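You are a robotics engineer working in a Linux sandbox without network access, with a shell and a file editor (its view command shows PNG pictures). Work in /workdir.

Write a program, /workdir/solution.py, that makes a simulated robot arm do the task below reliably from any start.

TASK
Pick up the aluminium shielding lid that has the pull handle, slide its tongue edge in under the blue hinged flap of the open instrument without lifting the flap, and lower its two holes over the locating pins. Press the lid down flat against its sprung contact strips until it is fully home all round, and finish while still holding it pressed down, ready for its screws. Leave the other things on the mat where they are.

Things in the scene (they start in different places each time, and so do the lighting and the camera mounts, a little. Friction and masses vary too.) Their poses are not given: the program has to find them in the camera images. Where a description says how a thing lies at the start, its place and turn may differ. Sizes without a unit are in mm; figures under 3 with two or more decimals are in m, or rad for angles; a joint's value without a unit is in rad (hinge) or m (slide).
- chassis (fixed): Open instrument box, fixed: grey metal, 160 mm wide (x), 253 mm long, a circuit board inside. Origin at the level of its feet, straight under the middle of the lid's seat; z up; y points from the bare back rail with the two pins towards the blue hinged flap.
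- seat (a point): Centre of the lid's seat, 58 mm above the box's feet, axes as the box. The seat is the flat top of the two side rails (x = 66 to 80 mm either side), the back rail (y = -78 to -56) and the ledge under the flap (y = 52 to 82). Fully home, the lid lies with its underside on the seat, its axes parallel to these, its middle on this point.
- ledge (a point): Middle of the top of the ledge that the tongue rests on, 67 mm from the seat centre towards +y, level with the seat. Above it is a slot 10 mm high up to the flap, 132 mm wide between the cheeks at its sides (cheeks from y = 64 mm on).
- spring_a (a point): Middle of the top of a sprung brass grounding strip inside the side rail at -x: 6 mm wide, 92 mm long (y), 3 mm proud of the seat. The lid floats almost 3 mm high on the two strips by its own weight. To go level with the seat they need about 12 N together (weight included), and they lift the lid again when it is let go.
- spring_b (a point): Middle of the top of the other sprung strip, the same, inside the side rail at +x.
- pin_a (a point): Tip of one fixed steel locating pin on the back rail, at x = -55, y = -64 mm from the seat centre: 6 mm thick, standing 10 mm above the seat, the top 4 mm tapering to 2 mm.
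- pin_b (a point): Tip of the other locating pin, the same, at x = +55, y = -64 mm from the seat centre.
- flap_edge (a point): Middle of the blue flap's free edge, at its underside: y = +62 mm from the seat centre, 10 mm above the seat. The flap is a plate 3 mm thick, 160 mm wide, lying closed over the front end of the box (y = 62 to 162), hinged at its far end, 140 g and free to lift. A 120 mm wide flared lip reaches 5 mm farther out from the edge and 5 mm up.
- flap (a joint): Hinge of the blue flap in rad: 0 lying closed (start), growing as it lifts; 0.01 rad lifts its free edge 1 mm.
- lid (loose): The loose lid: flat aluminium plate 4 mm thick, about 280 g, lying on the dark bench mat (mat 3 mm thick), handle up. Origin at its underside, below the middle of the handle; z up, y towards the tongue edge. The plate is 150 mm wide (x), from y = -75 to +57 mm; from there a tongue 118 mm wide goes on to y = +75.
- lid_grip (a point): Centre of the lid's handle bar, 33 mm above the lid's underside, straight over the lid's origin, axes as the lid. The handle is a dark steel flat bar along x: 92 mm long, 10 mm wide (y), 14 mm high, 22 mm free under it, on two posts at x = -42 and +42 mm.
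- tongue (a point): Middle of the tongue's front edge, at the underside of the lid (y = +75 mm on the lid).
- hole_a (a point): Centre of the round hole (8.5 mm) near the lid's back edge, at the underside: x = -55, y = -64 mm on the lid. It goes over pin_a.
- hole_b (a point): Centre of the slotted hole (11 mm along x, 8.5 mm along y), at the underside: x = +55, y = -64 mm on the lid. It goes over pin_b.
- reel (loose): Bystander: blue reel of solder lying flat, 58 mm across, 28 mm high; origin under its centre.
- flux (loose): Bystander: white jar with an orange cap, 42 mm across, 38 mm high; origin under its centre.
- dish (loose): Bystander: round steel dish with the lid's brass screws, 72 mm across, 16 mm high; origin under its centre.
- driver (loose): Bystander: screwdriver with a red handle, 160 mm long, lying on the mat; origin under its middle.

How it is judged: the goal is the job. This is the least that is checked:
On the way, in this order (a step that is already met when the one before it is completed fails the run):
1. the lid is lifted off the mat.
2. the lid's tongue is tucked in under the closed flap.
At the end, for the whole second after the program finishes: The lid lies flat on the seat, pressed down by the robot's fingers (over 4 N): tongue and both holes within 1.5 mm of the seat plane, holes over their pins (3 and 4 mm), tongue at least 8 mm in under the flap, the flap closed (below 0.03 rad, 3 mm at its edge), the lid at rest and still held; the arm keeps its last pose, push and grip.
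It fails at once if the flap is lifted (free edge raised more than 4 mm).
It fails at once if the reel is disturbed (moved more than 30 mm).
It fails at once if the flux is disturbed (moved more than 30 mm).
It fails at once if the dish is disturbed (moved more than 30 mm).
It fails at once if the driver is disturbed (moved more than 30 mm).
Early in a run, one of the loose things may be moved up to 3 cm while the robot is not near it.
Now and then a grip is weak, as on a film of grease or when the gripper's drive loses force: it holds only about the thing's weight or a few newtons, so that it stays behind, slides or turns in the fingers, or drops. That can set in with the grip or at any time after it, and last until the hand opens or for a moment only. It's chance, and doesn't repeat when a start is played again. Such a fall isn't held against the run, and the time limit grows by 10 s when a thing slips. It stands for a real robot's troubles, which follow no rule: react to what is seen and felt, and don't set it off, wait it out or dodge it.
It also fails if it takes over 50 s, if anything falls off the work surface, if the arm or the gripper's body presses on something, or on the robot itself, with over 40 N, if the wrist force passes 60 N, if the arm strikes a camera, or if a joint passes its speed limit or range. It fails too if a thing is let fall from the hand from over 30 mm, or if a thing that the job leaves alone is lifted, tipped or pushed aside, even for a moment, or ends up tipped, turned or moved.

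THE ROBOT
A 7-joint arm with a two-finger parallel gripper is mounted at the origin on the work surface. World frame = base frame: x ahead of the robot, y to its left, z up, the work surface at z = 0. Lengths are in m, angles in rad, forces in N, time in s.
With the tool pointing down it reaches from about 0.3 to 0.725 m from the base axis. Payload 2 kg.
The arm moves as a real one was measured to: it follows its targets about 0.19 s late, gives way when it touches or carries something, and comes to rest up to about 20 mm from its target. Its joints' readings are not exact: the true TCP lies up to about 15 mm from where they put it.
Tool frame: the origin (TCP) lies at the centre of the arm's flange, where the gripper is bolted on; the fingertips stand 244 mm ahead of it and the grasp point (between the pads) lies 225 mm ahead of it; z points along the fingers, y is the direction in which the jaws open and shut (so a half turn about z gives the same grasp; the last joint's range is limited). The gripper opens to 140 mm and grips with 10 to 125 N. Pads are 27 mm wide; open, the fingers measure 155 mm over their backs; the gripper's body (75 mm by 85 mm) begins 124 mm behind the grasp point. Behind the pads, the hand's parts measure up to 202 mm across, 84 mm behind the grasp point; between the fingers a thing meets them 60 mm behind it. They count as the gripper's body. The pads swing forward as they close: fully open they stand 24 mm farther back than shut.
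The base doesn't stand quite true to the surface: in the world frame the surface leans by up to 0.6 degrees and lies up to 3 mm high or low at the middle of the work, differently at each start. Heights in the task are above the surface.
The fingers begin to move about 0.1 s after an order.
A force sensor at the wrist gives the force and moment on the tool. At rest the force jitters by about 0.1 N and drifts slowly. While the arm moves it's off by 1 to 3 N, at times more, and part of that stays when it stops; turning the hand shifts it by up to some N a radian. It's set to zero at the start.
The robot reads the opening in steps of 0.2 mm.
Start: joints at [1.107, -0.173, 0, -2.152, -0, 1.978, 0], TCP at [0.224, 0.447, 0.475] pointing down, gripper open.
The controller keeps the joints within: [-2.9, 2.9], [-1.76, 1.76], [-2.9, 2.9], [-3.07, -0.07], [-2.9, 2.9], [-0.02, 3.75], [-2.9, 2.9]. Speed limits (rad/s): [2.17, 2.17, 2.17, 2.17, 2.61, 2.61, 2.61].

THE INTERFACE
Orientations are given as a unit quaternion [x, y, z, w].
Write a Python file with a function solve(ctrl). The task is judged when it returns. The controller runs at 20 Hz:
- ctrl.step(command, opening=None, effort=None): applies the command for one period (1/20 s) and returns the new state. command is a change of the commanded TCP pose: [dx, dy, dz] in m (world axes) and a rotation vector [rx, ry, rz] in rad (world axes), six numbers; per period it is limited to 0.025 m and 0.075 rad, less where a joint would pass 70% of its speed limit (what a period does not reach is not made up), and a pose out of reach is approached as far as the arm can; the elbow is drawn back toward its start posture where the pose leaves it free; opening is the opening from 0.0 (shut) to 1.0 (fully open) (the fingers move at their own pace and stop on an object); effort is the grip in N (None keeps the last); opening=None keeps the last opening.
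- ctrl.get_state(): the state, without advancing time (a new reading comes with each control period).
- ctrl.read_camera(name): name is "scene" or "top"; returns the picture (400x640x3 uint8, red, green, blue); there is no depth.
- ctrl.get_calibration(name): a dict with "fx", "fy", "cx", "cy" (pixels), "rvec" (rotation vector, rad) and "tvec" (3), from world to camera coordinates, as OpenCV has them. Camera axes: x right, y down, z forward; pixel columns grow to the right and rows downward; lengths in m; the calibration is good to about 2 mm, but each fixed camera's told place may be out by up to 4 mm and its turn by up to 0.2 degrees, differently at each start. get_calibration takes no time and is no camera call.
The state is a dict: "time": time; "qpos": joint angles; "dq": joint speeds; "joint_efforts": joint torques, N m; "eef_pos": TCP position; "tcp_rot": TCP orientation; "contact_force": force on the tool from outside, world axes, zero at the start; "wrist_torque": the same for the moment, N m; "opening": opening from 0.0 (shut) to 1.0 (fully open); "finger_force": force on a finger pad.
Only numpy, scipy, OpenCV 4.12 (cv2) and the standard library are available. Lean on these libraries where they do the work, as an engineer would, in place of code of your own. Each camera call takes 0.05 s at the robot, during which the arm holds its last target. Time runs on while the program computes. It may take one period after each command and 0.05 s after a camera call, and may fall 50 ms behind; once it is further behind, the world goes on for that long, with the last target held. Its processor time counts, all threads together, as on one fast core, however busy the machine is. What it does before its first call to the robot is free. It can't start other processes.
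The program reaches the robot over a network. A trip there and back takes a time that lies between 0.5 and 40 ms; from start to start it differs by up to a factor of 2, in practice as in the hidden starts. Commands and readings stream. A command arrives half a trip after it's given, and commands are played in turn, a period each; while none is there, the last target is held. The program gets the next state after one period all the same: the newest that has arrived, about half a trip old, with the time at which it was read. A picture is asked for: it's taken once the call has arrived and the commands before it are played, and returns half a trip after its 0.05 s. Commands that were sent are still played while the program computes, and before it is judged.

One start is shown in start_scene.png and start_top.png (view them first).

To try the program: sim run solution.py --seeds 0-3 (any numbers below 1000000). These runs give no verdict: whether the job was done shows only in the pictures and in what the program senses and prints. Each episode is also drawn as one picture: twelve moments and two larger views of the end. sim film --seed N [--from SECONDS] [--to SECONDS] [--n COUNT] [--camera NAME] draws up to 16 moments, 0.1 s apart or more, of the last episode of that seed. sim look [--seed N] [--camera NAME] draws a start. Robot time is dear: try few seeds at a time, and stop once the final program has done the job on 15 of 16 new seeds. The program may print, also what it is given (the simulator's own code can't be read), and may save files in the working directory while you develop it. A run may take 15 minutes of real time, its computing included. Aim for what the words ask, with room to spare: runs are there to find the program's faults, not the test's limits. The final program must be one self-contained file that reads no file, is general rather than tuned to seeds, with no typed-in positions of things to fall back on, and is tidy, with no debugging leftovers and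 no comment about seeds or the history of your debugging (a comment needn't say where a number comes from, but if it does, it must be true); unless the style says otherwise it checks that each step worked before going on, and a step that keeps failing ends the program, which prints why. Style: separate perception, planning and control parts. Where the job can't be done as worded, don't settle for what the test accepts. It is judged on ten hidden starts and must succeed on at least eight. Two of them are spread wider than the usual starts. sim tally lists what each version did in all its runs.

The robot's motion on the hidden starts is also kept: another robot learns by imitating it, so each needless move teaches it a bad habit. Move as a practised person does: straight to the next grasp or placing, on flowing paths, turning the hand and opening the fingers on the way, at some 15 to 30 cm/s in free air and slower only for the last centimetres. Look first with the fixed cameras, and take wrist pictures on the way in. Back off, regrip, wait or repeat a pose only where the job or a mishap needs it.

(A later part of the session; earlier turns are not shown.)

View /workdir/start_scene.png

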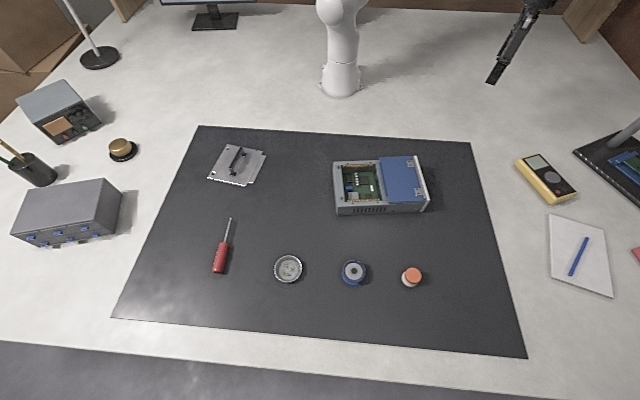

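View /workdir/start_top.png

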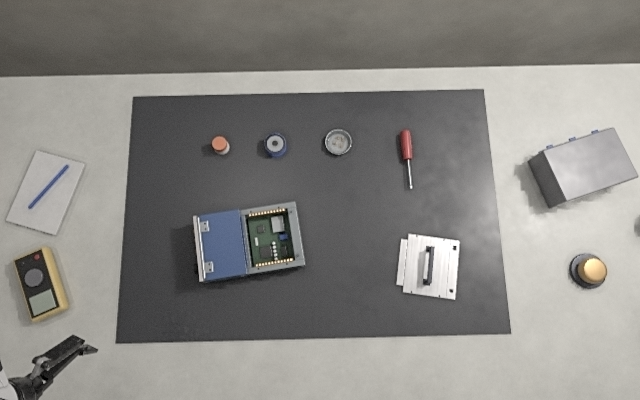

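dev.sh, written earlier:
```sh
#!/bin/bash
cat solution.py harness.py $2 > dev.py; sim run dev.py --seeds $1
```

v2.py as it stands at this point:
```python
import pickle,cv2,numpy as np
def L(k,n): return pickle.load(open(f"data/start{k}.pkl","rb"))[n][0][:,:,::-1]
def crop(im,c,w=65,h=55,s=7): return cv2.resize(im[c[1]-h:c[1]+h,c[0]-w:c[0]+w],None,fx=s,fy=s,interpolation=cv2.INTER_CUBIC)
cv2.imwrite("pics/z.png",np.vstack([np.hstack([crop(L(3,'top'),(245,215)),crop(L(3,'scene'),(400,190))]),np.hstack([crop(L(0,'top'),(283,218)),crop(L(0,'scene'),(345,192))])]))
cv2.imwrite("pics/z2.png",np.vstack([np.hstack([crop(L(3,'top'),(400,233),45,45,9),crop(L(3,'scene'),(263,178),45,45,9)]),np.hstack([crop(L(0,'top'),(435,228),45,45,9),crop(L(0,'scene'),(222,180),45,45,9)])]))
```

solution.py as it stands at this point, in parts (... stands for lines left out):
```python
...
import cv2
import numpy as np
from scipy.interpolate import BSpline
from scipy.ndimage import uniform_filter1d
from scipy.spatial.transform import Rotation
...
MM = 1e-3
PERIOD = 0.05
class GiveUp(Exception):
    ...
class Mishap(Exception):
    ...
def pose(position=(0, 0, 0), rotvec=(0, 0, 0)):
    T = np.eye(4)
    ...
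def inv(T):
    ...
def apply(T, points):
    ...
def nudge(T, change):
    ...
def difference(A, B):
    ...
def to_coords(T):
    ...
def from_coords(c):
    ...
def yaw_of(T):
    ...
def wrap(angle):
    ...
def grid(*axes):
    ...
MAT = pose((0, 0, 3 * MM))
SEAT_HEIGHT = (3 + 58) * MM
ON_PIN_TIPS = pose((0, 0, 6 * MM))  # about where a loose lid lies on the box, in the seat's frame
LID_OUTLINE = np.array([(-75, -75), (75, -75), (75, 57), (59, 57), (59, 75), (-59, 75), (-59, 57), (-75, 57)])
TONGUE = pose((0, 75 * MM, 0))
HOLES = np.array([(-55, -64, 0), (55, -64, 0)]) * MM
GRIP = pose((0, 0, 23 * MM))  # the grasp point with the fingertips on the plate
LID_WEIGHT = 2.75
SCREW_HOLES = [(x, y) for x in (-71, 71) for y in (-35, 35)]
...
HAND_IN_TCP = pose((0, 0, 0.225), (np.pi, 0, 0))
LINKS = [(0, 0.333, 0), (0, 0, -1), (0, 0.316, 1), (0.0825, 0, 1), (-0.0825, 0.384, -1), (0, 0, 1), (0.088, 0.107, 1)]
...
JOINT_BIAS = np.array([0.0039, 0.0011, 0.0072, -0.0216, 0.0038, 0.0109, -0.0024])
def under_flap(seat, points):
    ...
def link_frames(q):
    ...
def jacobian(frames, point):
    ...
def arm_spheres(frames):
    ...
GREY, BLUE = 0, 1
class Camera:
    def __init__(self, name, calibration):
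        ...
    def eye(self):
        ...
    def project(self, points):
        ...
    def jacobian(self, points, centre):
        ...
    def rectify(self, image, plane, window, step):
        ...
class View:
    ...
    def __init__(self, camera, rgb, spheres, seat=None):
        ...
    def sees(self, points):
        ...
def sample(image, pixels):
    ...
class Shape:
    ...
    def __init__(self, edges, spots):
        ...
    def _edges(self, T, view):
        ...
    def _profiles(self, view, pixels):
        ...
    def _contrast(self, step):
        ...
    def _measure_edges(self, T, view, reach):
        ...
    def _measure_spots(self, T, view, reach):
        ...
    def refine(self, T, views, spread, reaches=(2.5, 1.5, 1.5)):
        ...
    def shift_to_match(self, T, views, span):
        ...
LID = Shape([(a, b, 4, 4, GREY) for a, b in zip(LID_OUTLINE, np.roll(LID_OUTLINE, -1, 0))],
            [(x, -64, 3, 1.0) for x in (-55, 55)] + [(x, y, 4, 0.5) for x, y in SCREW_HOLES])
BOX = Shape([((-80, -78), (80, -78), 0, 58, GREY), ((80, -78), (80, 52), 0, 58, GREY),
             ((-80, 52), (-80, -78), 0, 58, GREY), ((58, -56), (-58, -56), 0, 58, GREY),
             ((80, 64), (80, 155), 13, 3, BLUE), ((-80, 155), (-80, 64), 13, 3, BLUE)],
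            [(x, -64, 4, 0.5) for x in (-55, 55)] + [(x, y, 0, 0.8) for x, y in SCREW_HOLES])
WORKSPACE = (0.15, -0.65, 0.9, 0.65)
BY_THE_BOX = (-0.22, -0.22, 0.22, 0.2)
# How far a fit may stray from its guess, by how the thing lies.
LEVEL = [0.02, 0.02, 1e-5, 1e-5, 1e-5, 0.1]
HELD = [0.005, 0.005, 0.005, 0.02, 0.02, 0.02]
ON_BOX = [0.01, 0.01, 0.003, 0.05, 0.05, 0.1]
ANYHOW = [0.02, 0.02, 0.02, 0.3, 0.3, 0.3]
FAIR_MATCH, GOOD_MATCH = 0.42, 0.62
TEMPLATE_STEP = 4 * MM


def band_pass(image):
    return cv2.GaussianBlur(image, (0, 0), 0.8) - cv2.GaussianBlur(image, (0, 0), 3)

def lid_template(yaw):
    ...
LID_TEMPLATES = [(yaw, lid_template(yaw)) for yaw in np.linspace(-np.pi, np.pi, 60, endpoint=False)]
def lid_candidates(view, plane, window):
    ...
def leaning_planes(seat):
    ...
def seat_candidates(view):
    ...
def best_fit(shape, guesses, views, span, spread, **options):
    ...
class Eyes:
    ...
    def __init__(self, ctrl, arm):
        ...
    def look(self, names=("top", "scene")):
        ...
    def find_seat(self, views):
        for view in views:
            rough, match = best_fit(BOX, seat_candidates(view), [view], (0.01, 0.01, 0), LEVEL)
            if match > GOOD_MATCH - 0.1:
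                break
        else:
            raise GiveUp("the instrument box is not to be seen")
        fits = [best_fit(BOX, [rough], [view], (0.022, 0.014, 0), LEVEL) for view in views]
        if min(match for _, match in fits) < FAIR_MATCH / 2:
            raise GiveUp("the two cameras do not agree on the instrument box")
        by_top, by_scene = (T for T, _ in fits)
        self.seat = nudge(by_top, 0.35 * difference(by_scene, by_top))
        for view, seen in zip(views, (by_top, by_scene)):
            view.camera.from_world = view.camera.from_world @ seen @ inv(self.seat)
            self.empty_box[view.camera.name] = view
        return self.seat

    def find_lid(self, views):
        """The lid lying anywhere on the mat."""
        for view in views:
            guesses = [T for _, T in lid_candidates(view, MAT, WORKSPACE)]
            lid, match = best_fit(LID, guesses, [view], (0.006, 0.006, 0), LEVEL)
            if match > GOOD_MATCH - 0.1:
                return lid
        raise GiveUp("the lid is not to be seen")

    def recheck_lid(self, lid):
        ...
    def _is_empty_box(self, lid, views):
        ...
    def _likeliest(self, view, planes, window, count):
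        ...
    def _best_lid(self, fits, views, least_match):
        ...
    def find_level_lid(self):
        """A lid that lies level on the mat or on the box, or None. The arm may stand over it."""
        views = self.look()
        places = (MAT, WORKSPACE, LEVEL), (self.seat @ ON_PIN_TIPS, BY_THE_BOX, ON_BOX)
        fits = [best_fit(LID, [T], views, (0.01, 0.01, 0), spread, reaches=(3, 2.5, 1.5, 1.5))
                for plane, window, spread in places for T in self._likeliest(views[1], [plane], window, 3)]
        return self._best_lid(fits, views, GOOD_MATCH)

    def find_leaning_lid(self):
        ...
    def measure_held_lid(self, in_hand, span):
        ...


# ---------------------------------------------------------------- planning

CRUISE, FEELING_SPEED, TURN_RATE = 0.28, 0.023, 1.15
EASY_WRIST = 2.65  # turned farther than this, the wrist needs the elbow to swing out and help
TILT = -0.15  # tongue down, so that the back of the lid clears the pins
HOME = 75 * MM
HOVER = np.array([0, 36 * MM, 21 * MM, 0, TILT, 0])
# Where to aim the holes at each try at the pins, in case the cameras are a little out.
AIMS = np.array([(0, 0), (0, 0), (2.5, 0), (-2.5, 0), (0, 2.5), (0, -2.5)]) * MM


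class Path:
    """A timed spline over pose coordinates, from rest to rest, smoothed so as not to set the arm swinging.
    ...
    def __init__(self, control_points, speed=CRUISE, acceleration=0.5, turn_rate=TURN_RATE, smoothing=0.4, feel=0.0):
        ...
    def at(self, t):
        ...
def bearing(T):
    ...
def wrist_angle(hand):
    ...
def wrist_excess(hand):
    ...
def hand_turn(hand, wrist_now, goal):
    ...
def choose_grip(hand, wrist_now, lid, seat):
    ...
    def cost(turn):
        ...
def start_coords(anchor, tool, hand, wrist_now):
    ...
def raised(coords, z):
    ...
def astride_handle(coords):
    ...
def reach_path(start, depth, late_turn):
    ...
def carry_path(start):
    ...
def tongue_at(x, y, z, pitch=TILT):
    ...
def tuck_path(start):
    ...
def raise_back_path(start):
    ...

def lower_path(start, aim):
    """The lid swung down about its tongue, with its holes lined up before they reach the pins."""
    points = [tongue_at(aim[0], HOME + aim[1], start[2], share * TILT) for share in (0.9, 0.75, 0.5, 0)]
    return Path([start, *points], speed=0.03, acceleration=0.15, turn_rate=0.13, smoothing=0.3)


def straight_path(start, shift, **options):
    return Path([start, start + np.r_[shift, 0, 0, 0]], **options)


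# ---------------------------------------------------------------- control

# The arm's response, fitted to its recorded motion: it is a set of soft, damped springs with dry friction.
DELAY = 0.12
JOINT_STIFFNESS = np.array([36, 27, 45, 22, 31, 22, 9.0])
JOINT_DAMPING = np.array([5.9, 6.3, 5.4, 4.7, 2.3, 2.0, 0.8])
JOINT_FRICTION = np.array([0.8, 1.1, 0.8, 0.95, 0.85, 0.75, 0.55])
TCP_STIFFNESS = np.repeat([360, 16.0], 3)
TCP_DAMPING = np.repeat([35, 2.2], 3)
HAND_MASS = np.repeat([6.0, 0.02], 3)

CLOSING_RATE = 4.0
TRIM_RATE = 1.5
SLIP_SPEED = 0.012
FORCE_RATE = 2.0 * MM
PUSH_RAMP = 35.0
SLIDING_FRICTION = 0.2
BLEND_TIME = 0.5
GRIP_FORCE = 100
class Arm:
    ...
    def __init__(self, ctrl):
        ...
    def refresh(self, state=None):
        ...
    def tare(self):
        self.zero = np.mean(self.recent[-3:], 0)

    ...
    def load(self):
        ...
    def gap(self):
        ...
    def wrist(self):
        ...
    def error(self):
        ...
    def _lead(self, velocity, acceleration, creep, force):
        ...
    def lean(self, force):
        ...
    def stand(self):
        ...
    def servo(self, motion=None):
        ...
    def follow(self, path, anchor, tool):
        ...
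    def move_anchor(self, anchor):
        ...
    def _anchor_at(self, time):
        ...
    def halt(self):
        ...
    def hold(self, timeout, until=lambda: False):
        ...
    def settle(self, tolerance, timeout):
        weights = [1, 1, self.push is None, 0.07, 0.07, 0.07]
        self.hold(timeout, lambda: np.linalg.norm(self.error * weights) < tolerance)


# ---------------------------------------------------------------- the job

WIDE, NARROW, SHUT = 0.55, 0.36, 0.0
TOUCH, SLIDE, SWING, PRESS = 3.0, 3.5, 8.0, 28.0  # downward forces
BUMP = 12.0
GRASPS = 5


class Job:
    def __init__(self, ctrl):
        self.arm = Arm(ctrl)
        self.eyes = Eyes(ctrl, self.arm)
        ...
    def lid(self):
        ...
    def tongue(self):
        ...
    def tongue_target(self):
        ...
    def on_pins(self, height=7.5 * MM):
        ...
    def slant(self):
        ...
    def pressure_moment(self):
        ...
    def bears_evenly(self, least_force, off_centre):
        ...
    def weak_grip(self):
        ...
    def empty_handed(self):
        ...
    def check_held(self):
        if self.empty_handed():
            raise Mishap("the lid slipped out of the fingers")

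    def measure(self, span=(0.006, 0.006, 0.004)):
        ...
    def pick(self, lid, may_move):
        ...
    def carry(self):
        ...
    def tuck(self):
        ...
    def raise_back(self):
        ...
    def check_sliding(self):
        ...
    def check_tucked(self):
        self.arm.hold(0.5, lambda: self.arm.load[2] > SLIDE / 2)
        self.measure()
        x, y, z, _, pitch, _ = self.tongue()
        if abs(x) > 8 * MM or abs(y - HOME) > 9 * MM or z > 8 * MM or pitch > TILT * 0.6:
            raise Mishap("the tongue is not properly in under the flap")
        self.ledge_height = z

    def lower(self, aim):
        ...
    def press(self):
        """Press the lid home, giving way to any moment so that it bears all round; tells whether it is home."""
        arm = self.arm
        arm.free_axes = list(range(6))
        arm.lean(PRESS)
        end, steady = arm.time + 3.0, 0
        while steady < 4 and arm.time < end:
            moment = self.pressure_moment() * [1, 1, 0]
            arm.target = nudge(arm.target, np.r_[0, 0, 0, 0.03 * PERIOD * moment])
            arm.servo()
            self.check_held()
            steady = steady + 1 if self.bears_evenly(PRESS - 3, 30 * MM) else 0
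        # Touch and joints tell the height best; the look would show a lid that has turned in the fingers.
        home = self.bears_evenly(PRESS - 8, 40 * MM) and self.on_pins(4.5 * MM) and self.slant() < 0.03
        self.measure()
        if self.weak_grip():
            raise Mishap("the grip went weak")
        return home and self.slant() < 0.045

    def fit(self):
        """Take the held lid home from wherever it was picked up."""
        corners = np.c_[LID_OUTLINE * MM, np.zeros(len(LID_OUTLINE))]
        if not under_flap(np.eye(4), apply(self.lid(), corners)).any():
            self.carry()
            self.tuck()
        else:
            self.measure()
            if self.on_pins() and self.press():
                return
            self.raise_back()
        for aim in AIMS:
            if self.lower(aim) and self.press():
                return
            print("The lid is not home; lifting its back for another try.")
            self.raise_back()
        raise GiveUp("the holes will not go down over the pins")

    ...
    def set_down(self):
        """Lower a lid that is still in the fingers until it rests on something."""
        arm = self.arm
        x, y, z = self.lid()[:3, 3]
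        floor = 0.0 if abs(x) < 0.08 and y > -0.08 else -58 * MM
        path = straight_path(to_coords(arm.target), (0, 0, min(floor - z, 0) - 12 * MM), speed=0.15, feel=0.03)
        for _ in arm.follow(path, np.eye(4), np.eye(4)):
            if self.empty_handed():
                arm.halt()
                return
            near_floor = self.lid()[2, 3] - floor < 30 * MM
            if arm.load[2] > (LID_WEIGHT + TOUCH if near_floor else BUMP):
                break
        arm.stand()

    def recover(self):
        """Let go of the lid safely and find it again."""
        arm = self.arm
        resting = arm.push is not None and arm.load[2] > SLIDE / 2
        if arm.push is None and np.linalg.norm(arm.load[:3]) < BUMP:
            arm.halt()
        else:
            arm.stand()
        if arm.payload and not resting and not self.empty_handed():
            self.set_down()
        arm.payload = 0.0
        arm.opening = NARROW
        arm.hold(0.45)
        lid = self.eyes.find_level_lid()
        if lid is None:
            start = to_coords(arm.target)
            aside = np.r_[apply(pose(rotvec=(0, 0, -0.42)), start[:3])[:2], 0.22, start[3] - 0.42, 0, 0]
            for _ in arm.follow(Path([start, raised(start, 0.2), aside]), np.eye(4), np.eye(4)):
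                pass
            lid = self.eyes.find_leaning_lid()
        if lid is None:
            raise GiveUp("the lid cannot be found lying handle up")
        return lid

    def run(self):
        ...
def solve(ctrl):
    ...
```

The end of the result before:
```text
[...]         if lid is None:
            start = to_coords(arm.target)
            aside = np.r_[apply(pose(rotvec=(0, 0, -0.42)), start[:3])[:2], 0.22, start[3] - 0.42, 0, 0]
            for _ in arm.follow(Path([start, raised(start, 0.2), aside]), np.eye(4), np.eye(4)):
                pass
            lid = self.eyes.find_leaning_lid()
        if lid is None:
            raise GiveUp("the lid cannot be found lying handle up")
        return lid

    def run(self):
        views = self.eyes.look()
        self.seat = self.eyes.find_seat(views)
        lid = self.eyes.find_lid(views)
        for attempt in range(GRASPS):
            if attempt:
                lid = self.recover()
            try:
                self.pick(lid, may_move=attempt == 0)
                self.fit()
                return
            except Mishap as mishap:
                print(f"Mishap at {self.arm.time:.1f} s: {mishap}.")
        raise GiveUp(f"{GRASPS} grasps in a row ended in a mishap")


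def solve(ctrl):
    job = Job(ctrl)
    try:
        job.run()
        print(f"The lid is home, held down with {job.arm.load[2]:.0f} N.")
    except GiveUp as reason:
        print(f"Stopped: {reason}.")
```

```bash
cd /workdir; python3 - <<'E'
s=open('solution.py').read()
def rep(a,b):
    global s
    assert s.count(a)==1,a
    s=s.replace(a,b)
def span(a,b,new):
    global s
    i=s.index(a);j=s.index(b,i) if b else len(s);s=s[:i]+new+s[j:]
rep("FAIR_MATCH, GOOD_MATCH = 0.42, 0.62","FAIR_MATCH, GOOD_MATCH, SURE_MATCH = 0.42, 0.52, 0.62  # shares of the visible features")
rep("views, GOOD_MATCH)","views, SURE_MATCH)")
s=s.replace("GOOD_MATCH - 0.1","GOOD_MATCH")
rep('''        self.measure()
        x, y, z, _, pitch, _ = self.tongue()
''','''        # The tongue cannot sink into the ledge: if it seems to, the fingers have slid down the handle.
        sunk = -self.tongue()[2]
        if sunk > 4 * MM:
            self.in_hand = pose((0, 0, sunk)) @ self.in_hand
        self.measure()
        x, y, z, _, pitch, _ = self.tongue()
''')
span("CLOSING_RATE = ","class Arm",'''CLOSING_RATE = 4.0  # 1/s; turns an error into a speed against which friction is offset
TRIM_RATE = 1.5  # 1/s; integral gain on the pose
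SLIP_SPEED = 0.012  # rad/s at which a joint's friction is mostly offset
FORCE_RATE = 2.0 * MM  # m/s for each newton of force error
PUSH_RAMP = 35.0  # N/s
SLIDING_FRICTION = 0.2
BLEND_TIME = 0.5
GRIP_FORCE = 100


''')
rep("np.mean(self.recent[-3:], 0)","np.mean(self.recent, 0)")
rep("HOME = 75 * MM\n","HOME = 75 * MM  # the tongue's y when the lid is home\n")
rep("WIDE, NARROW, SHUT = 0.55, 0.36, 0.0\n","WIDE, NARROW, SHUT = 0.55, 0.36, 0.0  # openings\n")
rep("BUMP = 12.0\n","BUMP = 12.0  # a force that no intended light contact gives\n")
rep('''def straight_path(start, shift, **options):
    return Path([start, start + np.r_[shift, 0, 0, 0]], **options)
''','''def set_down_path(hand, drop):
    start = to_coords(hand)
    return Path([start, raised(start, start[2] - drop - 12 * MM)], speed=0.15, feel=0.03)


def stand_aside_path(hand):
    """The hand up and round the base, away from the box, out of the cameras' way."""
    start, swing = to_coords(hand), -0.42
    aside = np.r_[apply(pose(rotvec=(0, 0, swing)), start[:3])[:2], 0.22, start[3] + swing, 0, 0]
    return Path([start, raised(start, 0.2), aside])
''')
span("        path = straight_path(","            if self.empty_handed():\n                arm.halt","        for _ in arm.follow(set_down_path(arm.target, max(z - floor, 0)), pose(), pose()):\n")
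span("            start = to_coords(arm.target)\n            aside","                pass","            for _ in arm.follow(stand_aside_path(arm.target), pose(), pose()):\n")
rep("under_flap(np.eye(4), apply","under_flap(pose(), apply")
open('solution.py','w').write(s)
E
cat > inj_w.py <<'E'

_w0=Job.weak_grip;_todo=['carry','press']
def weak(s):
    ph=phase()
    if _todo and ph==_todo[0] and (ph=='press' or s.lid()[2,3]>.045):
        _todo.pop(0);print('INJECT weak reading',ph);return True
    return _w0(s)
Job.weak_grip=weak
E
cat > inj_x.py <<'E'

_ct=Job.check_tucked;_n=[0]
def ct(s):
    _ct(s);_n[0]+=1
    if _n[0]==1:raise Mishap('injected at tuck')
Job.check_tucked=ct
E
./dev.sh 21-21 inj_w.py; ./dev.sh 22-22 inj_x.py
```

```text
seed 21: ran (21.4 s, 0.33 s of it while the program computed)
  peaks (forces smoothed over 0.04 s; joint_speed as a share of its limit): {'wrist_N': 30.15, 'joint_speed': 0.35}
  printed:
    0.12 find_seat [513.5   0.7  61.0 -14.2  -0.0  -0.0] 0.75 cpu 67
    0.12 find_lid [ 578.8 -259.5    3.0   -3.6   -0.0   -0.0] 0.89 cpu 92
    3.64 recheck_lid [ 596.2 -285.9    3.0   -3.3   -0.0   -0.0] 0.82 cpu 23
    3.96 recheck_lid [ 596.6 -286.2    3.0   -2.8   -0.0   -0.0] 0.7 cpu 30
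    INJECT weak reading carry
    Mishap at 6.3 s: the grip went weak.
    9.09 find_level_lid [ 569.3 -209.1    3.0   -6.1   -0.0   -0.0] 0.65 cpu 165
    12.78 carry exp [-1.6 35.5 20.4 -0.1 -8.7 -0.0] seen [-1.0 37.5 19.0  0.1 -8.4  0.8] 0.8 F [ 0.3 -0.1  0.2] M [ 3.2 -0.1 -0.4] cpu 41
    14.55 tuck exp [ 0.3 75.7 -0.9  0.0 -8.6 -0.1] seen [ 0.9 76.0 -0.4 -0.1 -8.5  0.2] 0.81 F [-0.2  0.4  3.2] M [2.9 0.1 0.1] cpu 36
    16.98 press exp [-0.6 74.9 -0.5 -0.2 -0.3  0.1] seen [-1.5 73.3 -1.7  0.4 -0.2  0.3] 0.7 F [-0.3  0.8 32.0] M [-0.4  6.1 -0.9] cpu 36
    INJECT weak reading press
    Mishap at 17.0 s: the grip went weak.
    17.57 find_level_lid [512.2   0.7  64.1 -14.7  -0.4   1.7] 0.42 cpu 190
    18.96 measure exp [-0.5 71.3  2.2 -0.6 -0.6  1.3] seen [ 0.9 73.3  0.5 -0.2 -0.3  1.1] 0.74 F [-0.0 -0.2  7.5] M [-0.1 -0.4  0.2] cpu 34
    20.09 press exp [-0.3 73.1 -1.6 -0.2 -0.3  1.3] seen [ 0.2 73.1 -0.3 -0.0 -0.1  1.1] 0.74 F [-2.6  1.0 33.4] M [-0.1  0.0  0.1] cpu 32
    The lid is home, held down with 33 N.
    log 513000 q7max 0.53 [('pick', 0.3), ('carry', 5.3), ('recover', 6.3), ('pick', 9.2), ('carry', 10.3), ('tuck', 12.8), ('lower', 14.6), ('press', 16.1), ('recover', 17.0), ('pick', 17.7), ('press', 19.0)]
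seed 21 drawn, picture: /workdir/pics/film_44_21.png
1 run
seed 22: ran (16.15 s, 0.24 s of it while the program computed)
  peaks (forces smoothed over 0.04 s; joint_speed as a share of its limit): {'wrist_N': 27.64, 'joint_speed': 0.7}
  printed:
    0.12 find_seat [588.1  69.5  61.0   5.2   0.0  -0.0] 0.8 cpu 64
    0.12 find_lid [ 481.5 -359.8    3.0   85.9   -0.0   -0.0] 0.9 cpu 97
    3.84 recheck_lid [ 481.0 -358.9    3.0   86.2   -0.0    0.0] 0.82 cpu 23
    8.78 carry exp [ 2.1 35.5 20.5 -0.6 -8.8 -0.2] seen [ 1.9 33.7 22.6 -0.6 -8.4  0.4] 0.89 F [-1.1  0.7 -0.7] M [ 2.9 -0.6  0.3] cpu 37
    10.66 tuck exp [ 0.2 75.7 -0.7 -0.1 -8.6 -0.2] seen [ 0.6 75.9  0.5  0.0 -8.1 -0.2] 0.88 F [0.4 0.4 3.0] M [ 1.9 -0.0 -0.3] cpu 34
    Mishap at 10.7 s: injected at tuck.
    11.23 find_level_lid [588.8  68.1  65.5   5.1   1.2  -0.5] 0.71 cpu 255
    13.71 measure exp [ 0.8 77.4  2.7 -0.1  1.5 -0.8] seen [ 0.5 74.9  4.8  0.2  1.1 -0.2] 0.83 F [-0.5  0.3  7.9] M [-7.5 -0.9  0.0] cpu 34
    14.84 press exp [-1.4 74.9  1.3  0.5  0.9 -0.0] seen [-0.2 74.3  2.3  0.2  0.7  0.0] 0.8 F [-1.2  0.7 30.6] M [-6.4  1.1 -1.3] cpu 32
    The lid is home, held down with 31 N.
    log 588069 q7max 2.33 [('pick', 0.3), ('carry', 5.6), ('tuck', 8.8), ('recover', 10.7), ('pick', 11.4), ('press', 13.8)]
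seed 22 drawn, picture: /workdir/pics/film_45_22.png
1 run
```

```bash
cd /workdir; sim run solution.py --seeds 100-107
```

```text
seed 100: ran (14.25 s, 0.09 s of it while the program computed)
  peaks (forces smoothed over 0.04 s; joint_speed as a share of its limit): {'wrist_N': 28.26, 'joint_speed': 0.54}
  printed:
    The lid is home, held down with 31 N.
seed 101: ran (18.43 s, 0.17 s of it while the program computed)
  peaks (forces smoothed over 0.04 s; joint_speed as a share of its limit): {'wrist_N': 30.79, 'joint_speed': 0.7}
  printed:
    The lid is home, held down with 31 N.
seed 102: ran (16.2 s, 0.12 s of it while the program computed)
  peaks (forces smoothed over 0.04 s; joint_speed as a share of its limit): {'wrist_N': 30.48, 'joint_speed': 0.41}
  printed:
    The lid is home, held down with 33 N.
seed 103: ran (22.56 s, 0.45 s of it while the program computed)
  peaks (forces smoothed over 0.04 s; joint_speed as a share of its limit): {'wrist_N': 32.09, 'joint_speed': 0.33}
  printed:
    Mishap at 6.8 s: the grip went weak.
    Mishap at 10.2 s: the grip went weak.
    Mishap at 12.7 s: the fingers got no firm hold of the handle.
    The lid is home, held down with 32 N.
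seed 104: ran (14.25 s, 0.12 s of it while the program computed)
  peaks (forces smoothed over 0.04 s; joint_speed as a share of its limit): {'wrist_N': 28.34, 'joint_speed': 0.33}
  printed:
    The lid is home, held down with 31 N.
seed 105: ran (14.85 s, 0.15 s of it while the program computed)
  peaks (forces smoothed over 0.04 s; joint_speed as a share of its limit): {'wrist_N': 29.45, 'joint_speed': 0.36}
  printed:
    The lid is home, held down with 31 N.
seed 106: ran (14.14 s, 0.11 s of it while the program computed)
  peaks (forces smoothed over 0.04 s; joint_speed as a share of its limit): {'wrist_N': 30.84, 'joint_speed': 0.31}
  printed:
    The lid is home, held down with 33 N.
seed 107: ran (14.67 s, 0.12 s of it while the program computed)
  peaks (forces smoothed over 0.04 s; joint_speed as a share of its limit): {'wrist_N': 28.26, 'joint_speed': 0.34}
  printed:
    The lid is home, held down with 31 N.
seed 100 drawn, picture: /workdir/pics/film_53_100.png
seed 101 drawn, picture: /workdir/pics/film_53_101.png
seed 102 drawn, picture: /workdir/pics/film_53_102.png
seed 103 drawn, picture: /workdir/pics/film_53_103.png
seed 104 drawn, picture: /workdir/pics/film_53_104.png
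seed 105 drawn, picture: /workdir/pics/film_53_105.png
seed 106 drawn, picture: /workdir/pics/film_53_106.png
seed 107 drawn, picture: /workdir/pics/film_53_107.png
8 run
```

```bash
cd /workdir; cat > ends.py <<'E'
import cv2,sys,numpy as np
o=[]
for f in sys.argv[1:]:
    im=cv2.imread(f)[675:,600:];b=im.astype(int);m=((b[...,0]-b[...,2])>22).astype(np.uint8);m[:,:180]=0;m[:,500:]=0
    n,l,st,c=cv2.connectedComponentsWithStats(m);x,y=c[1+np.argmax(st[1:,4])]
    t=cv2.resize(cv2.getRectSubPix(im,(160,120),(x-35,y-5)),None,fx=3,fy=3,interpolation=cv2.INTER_CUBIC);cv2.putText(t,f[-7:-4],(5,25),0,.8,(0,255,255),2);o.append(t)
cv2.imwrite('pics/z.png',np.vstack([np.hstack(o[i:i+4]) for i in range(0,len(o),4)]))
E
python3 ends.py pics/film_53_10?.png; sim film --seed 103 --from 5.5 --to 16 --n 16
```

View /workdir/pics/z.png

View /workdir/pics/film_53_101.png

View /workdir/pics/part_4_103.png

```text
picture: /workdir/pics/part_4_103.png
```

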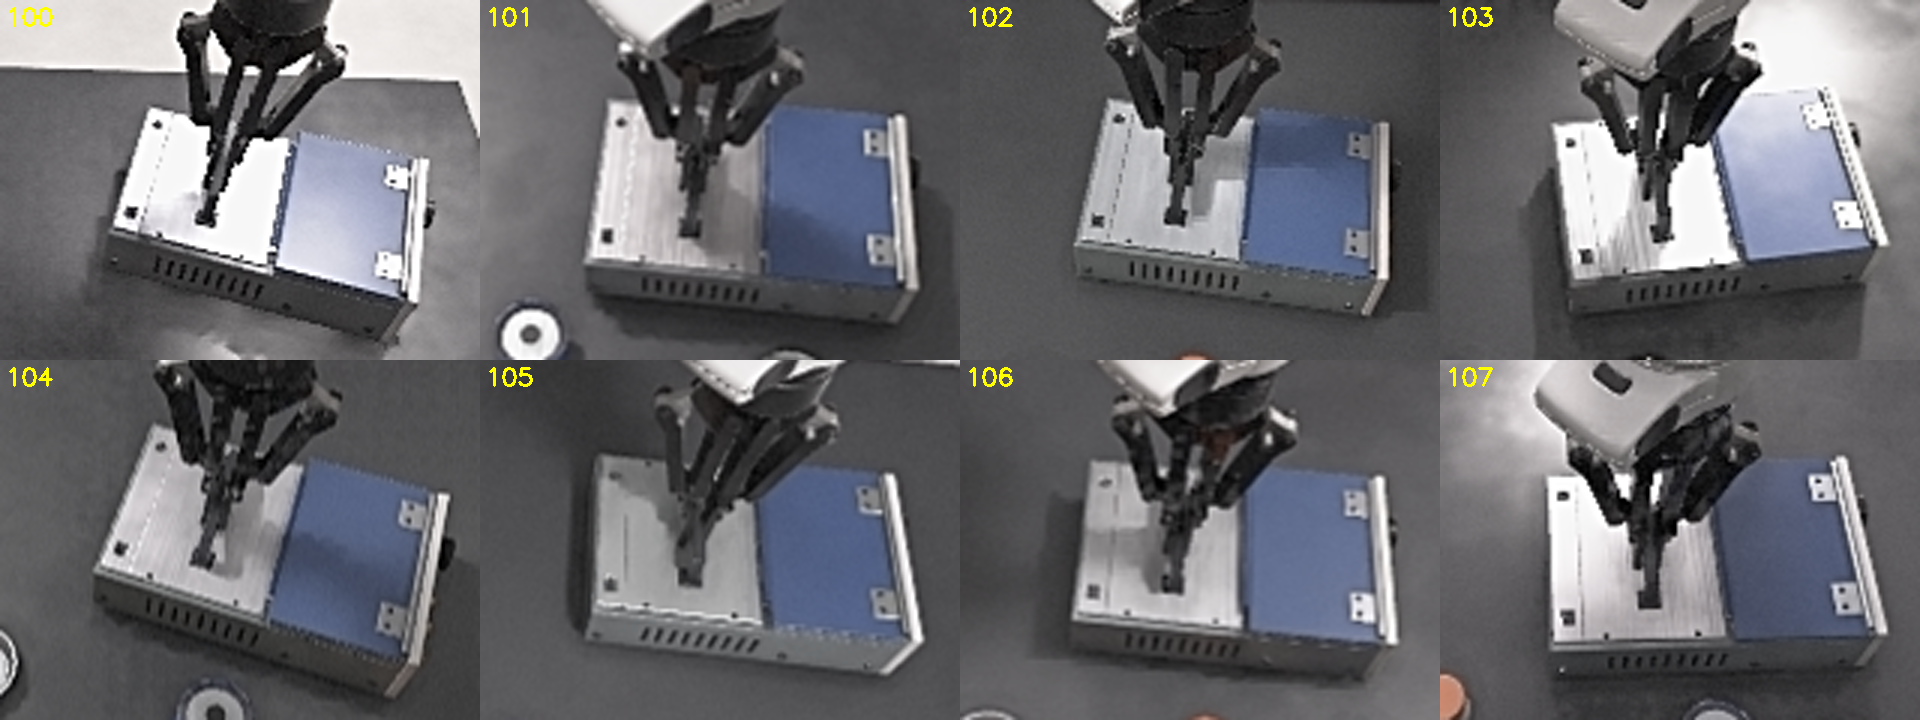

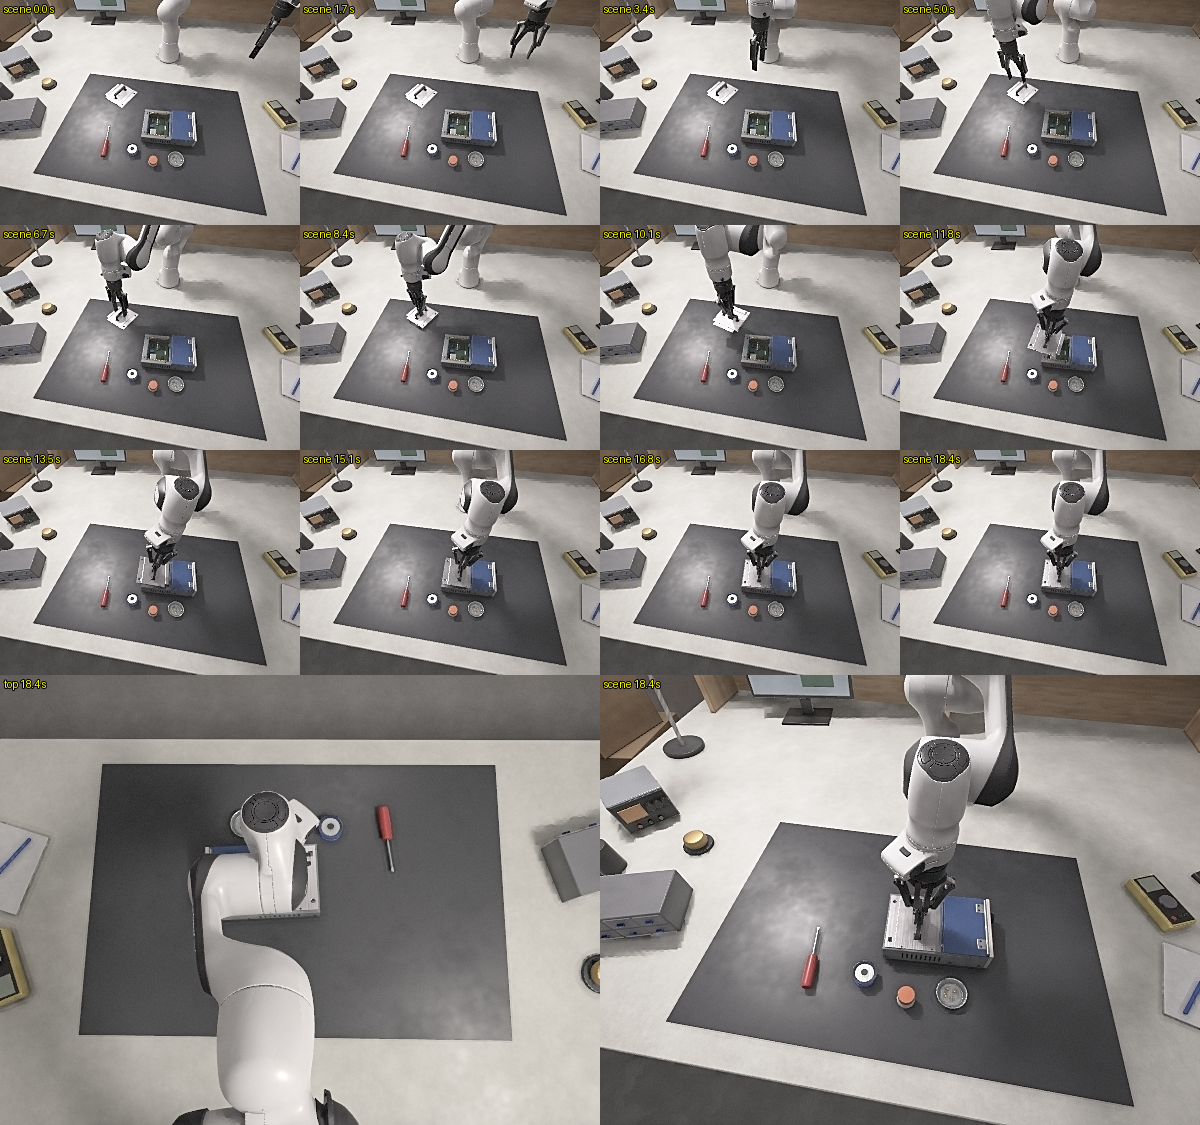

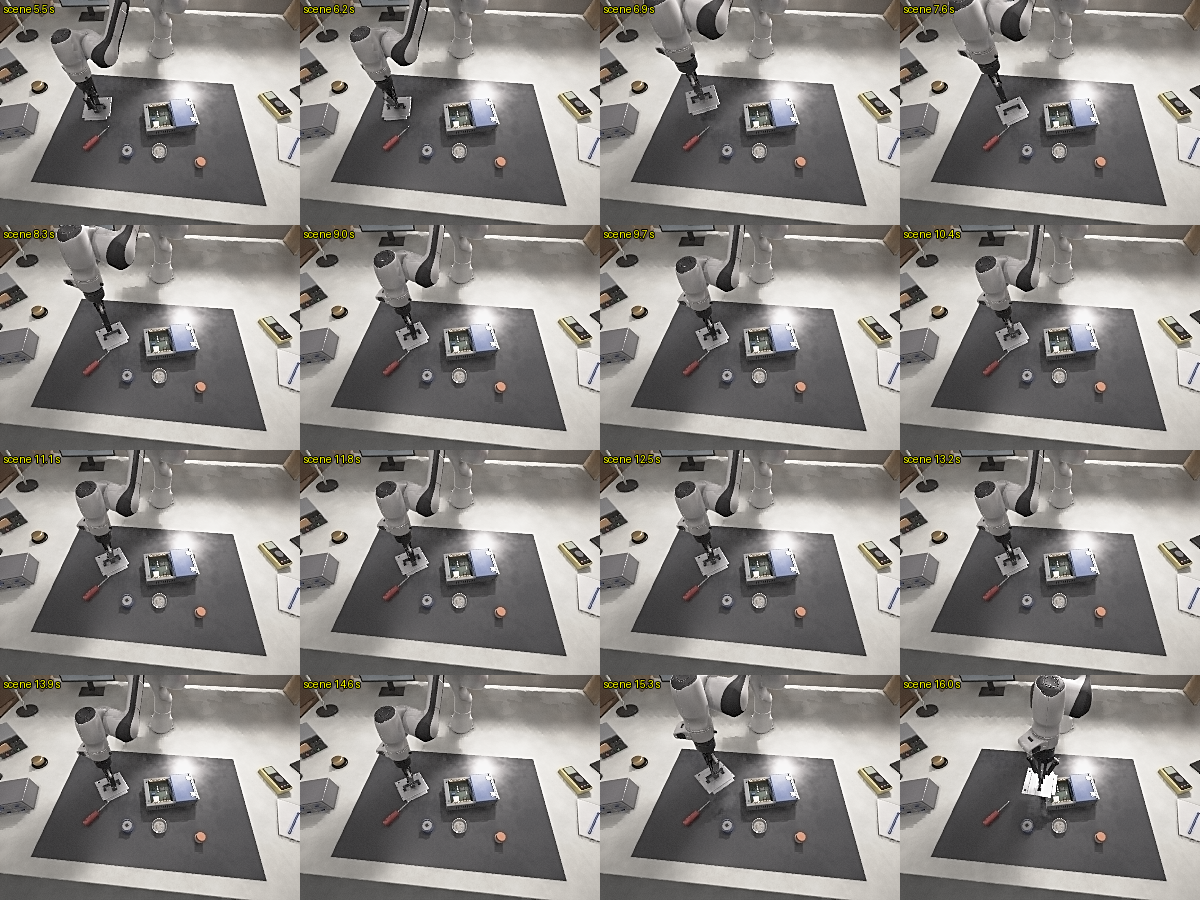

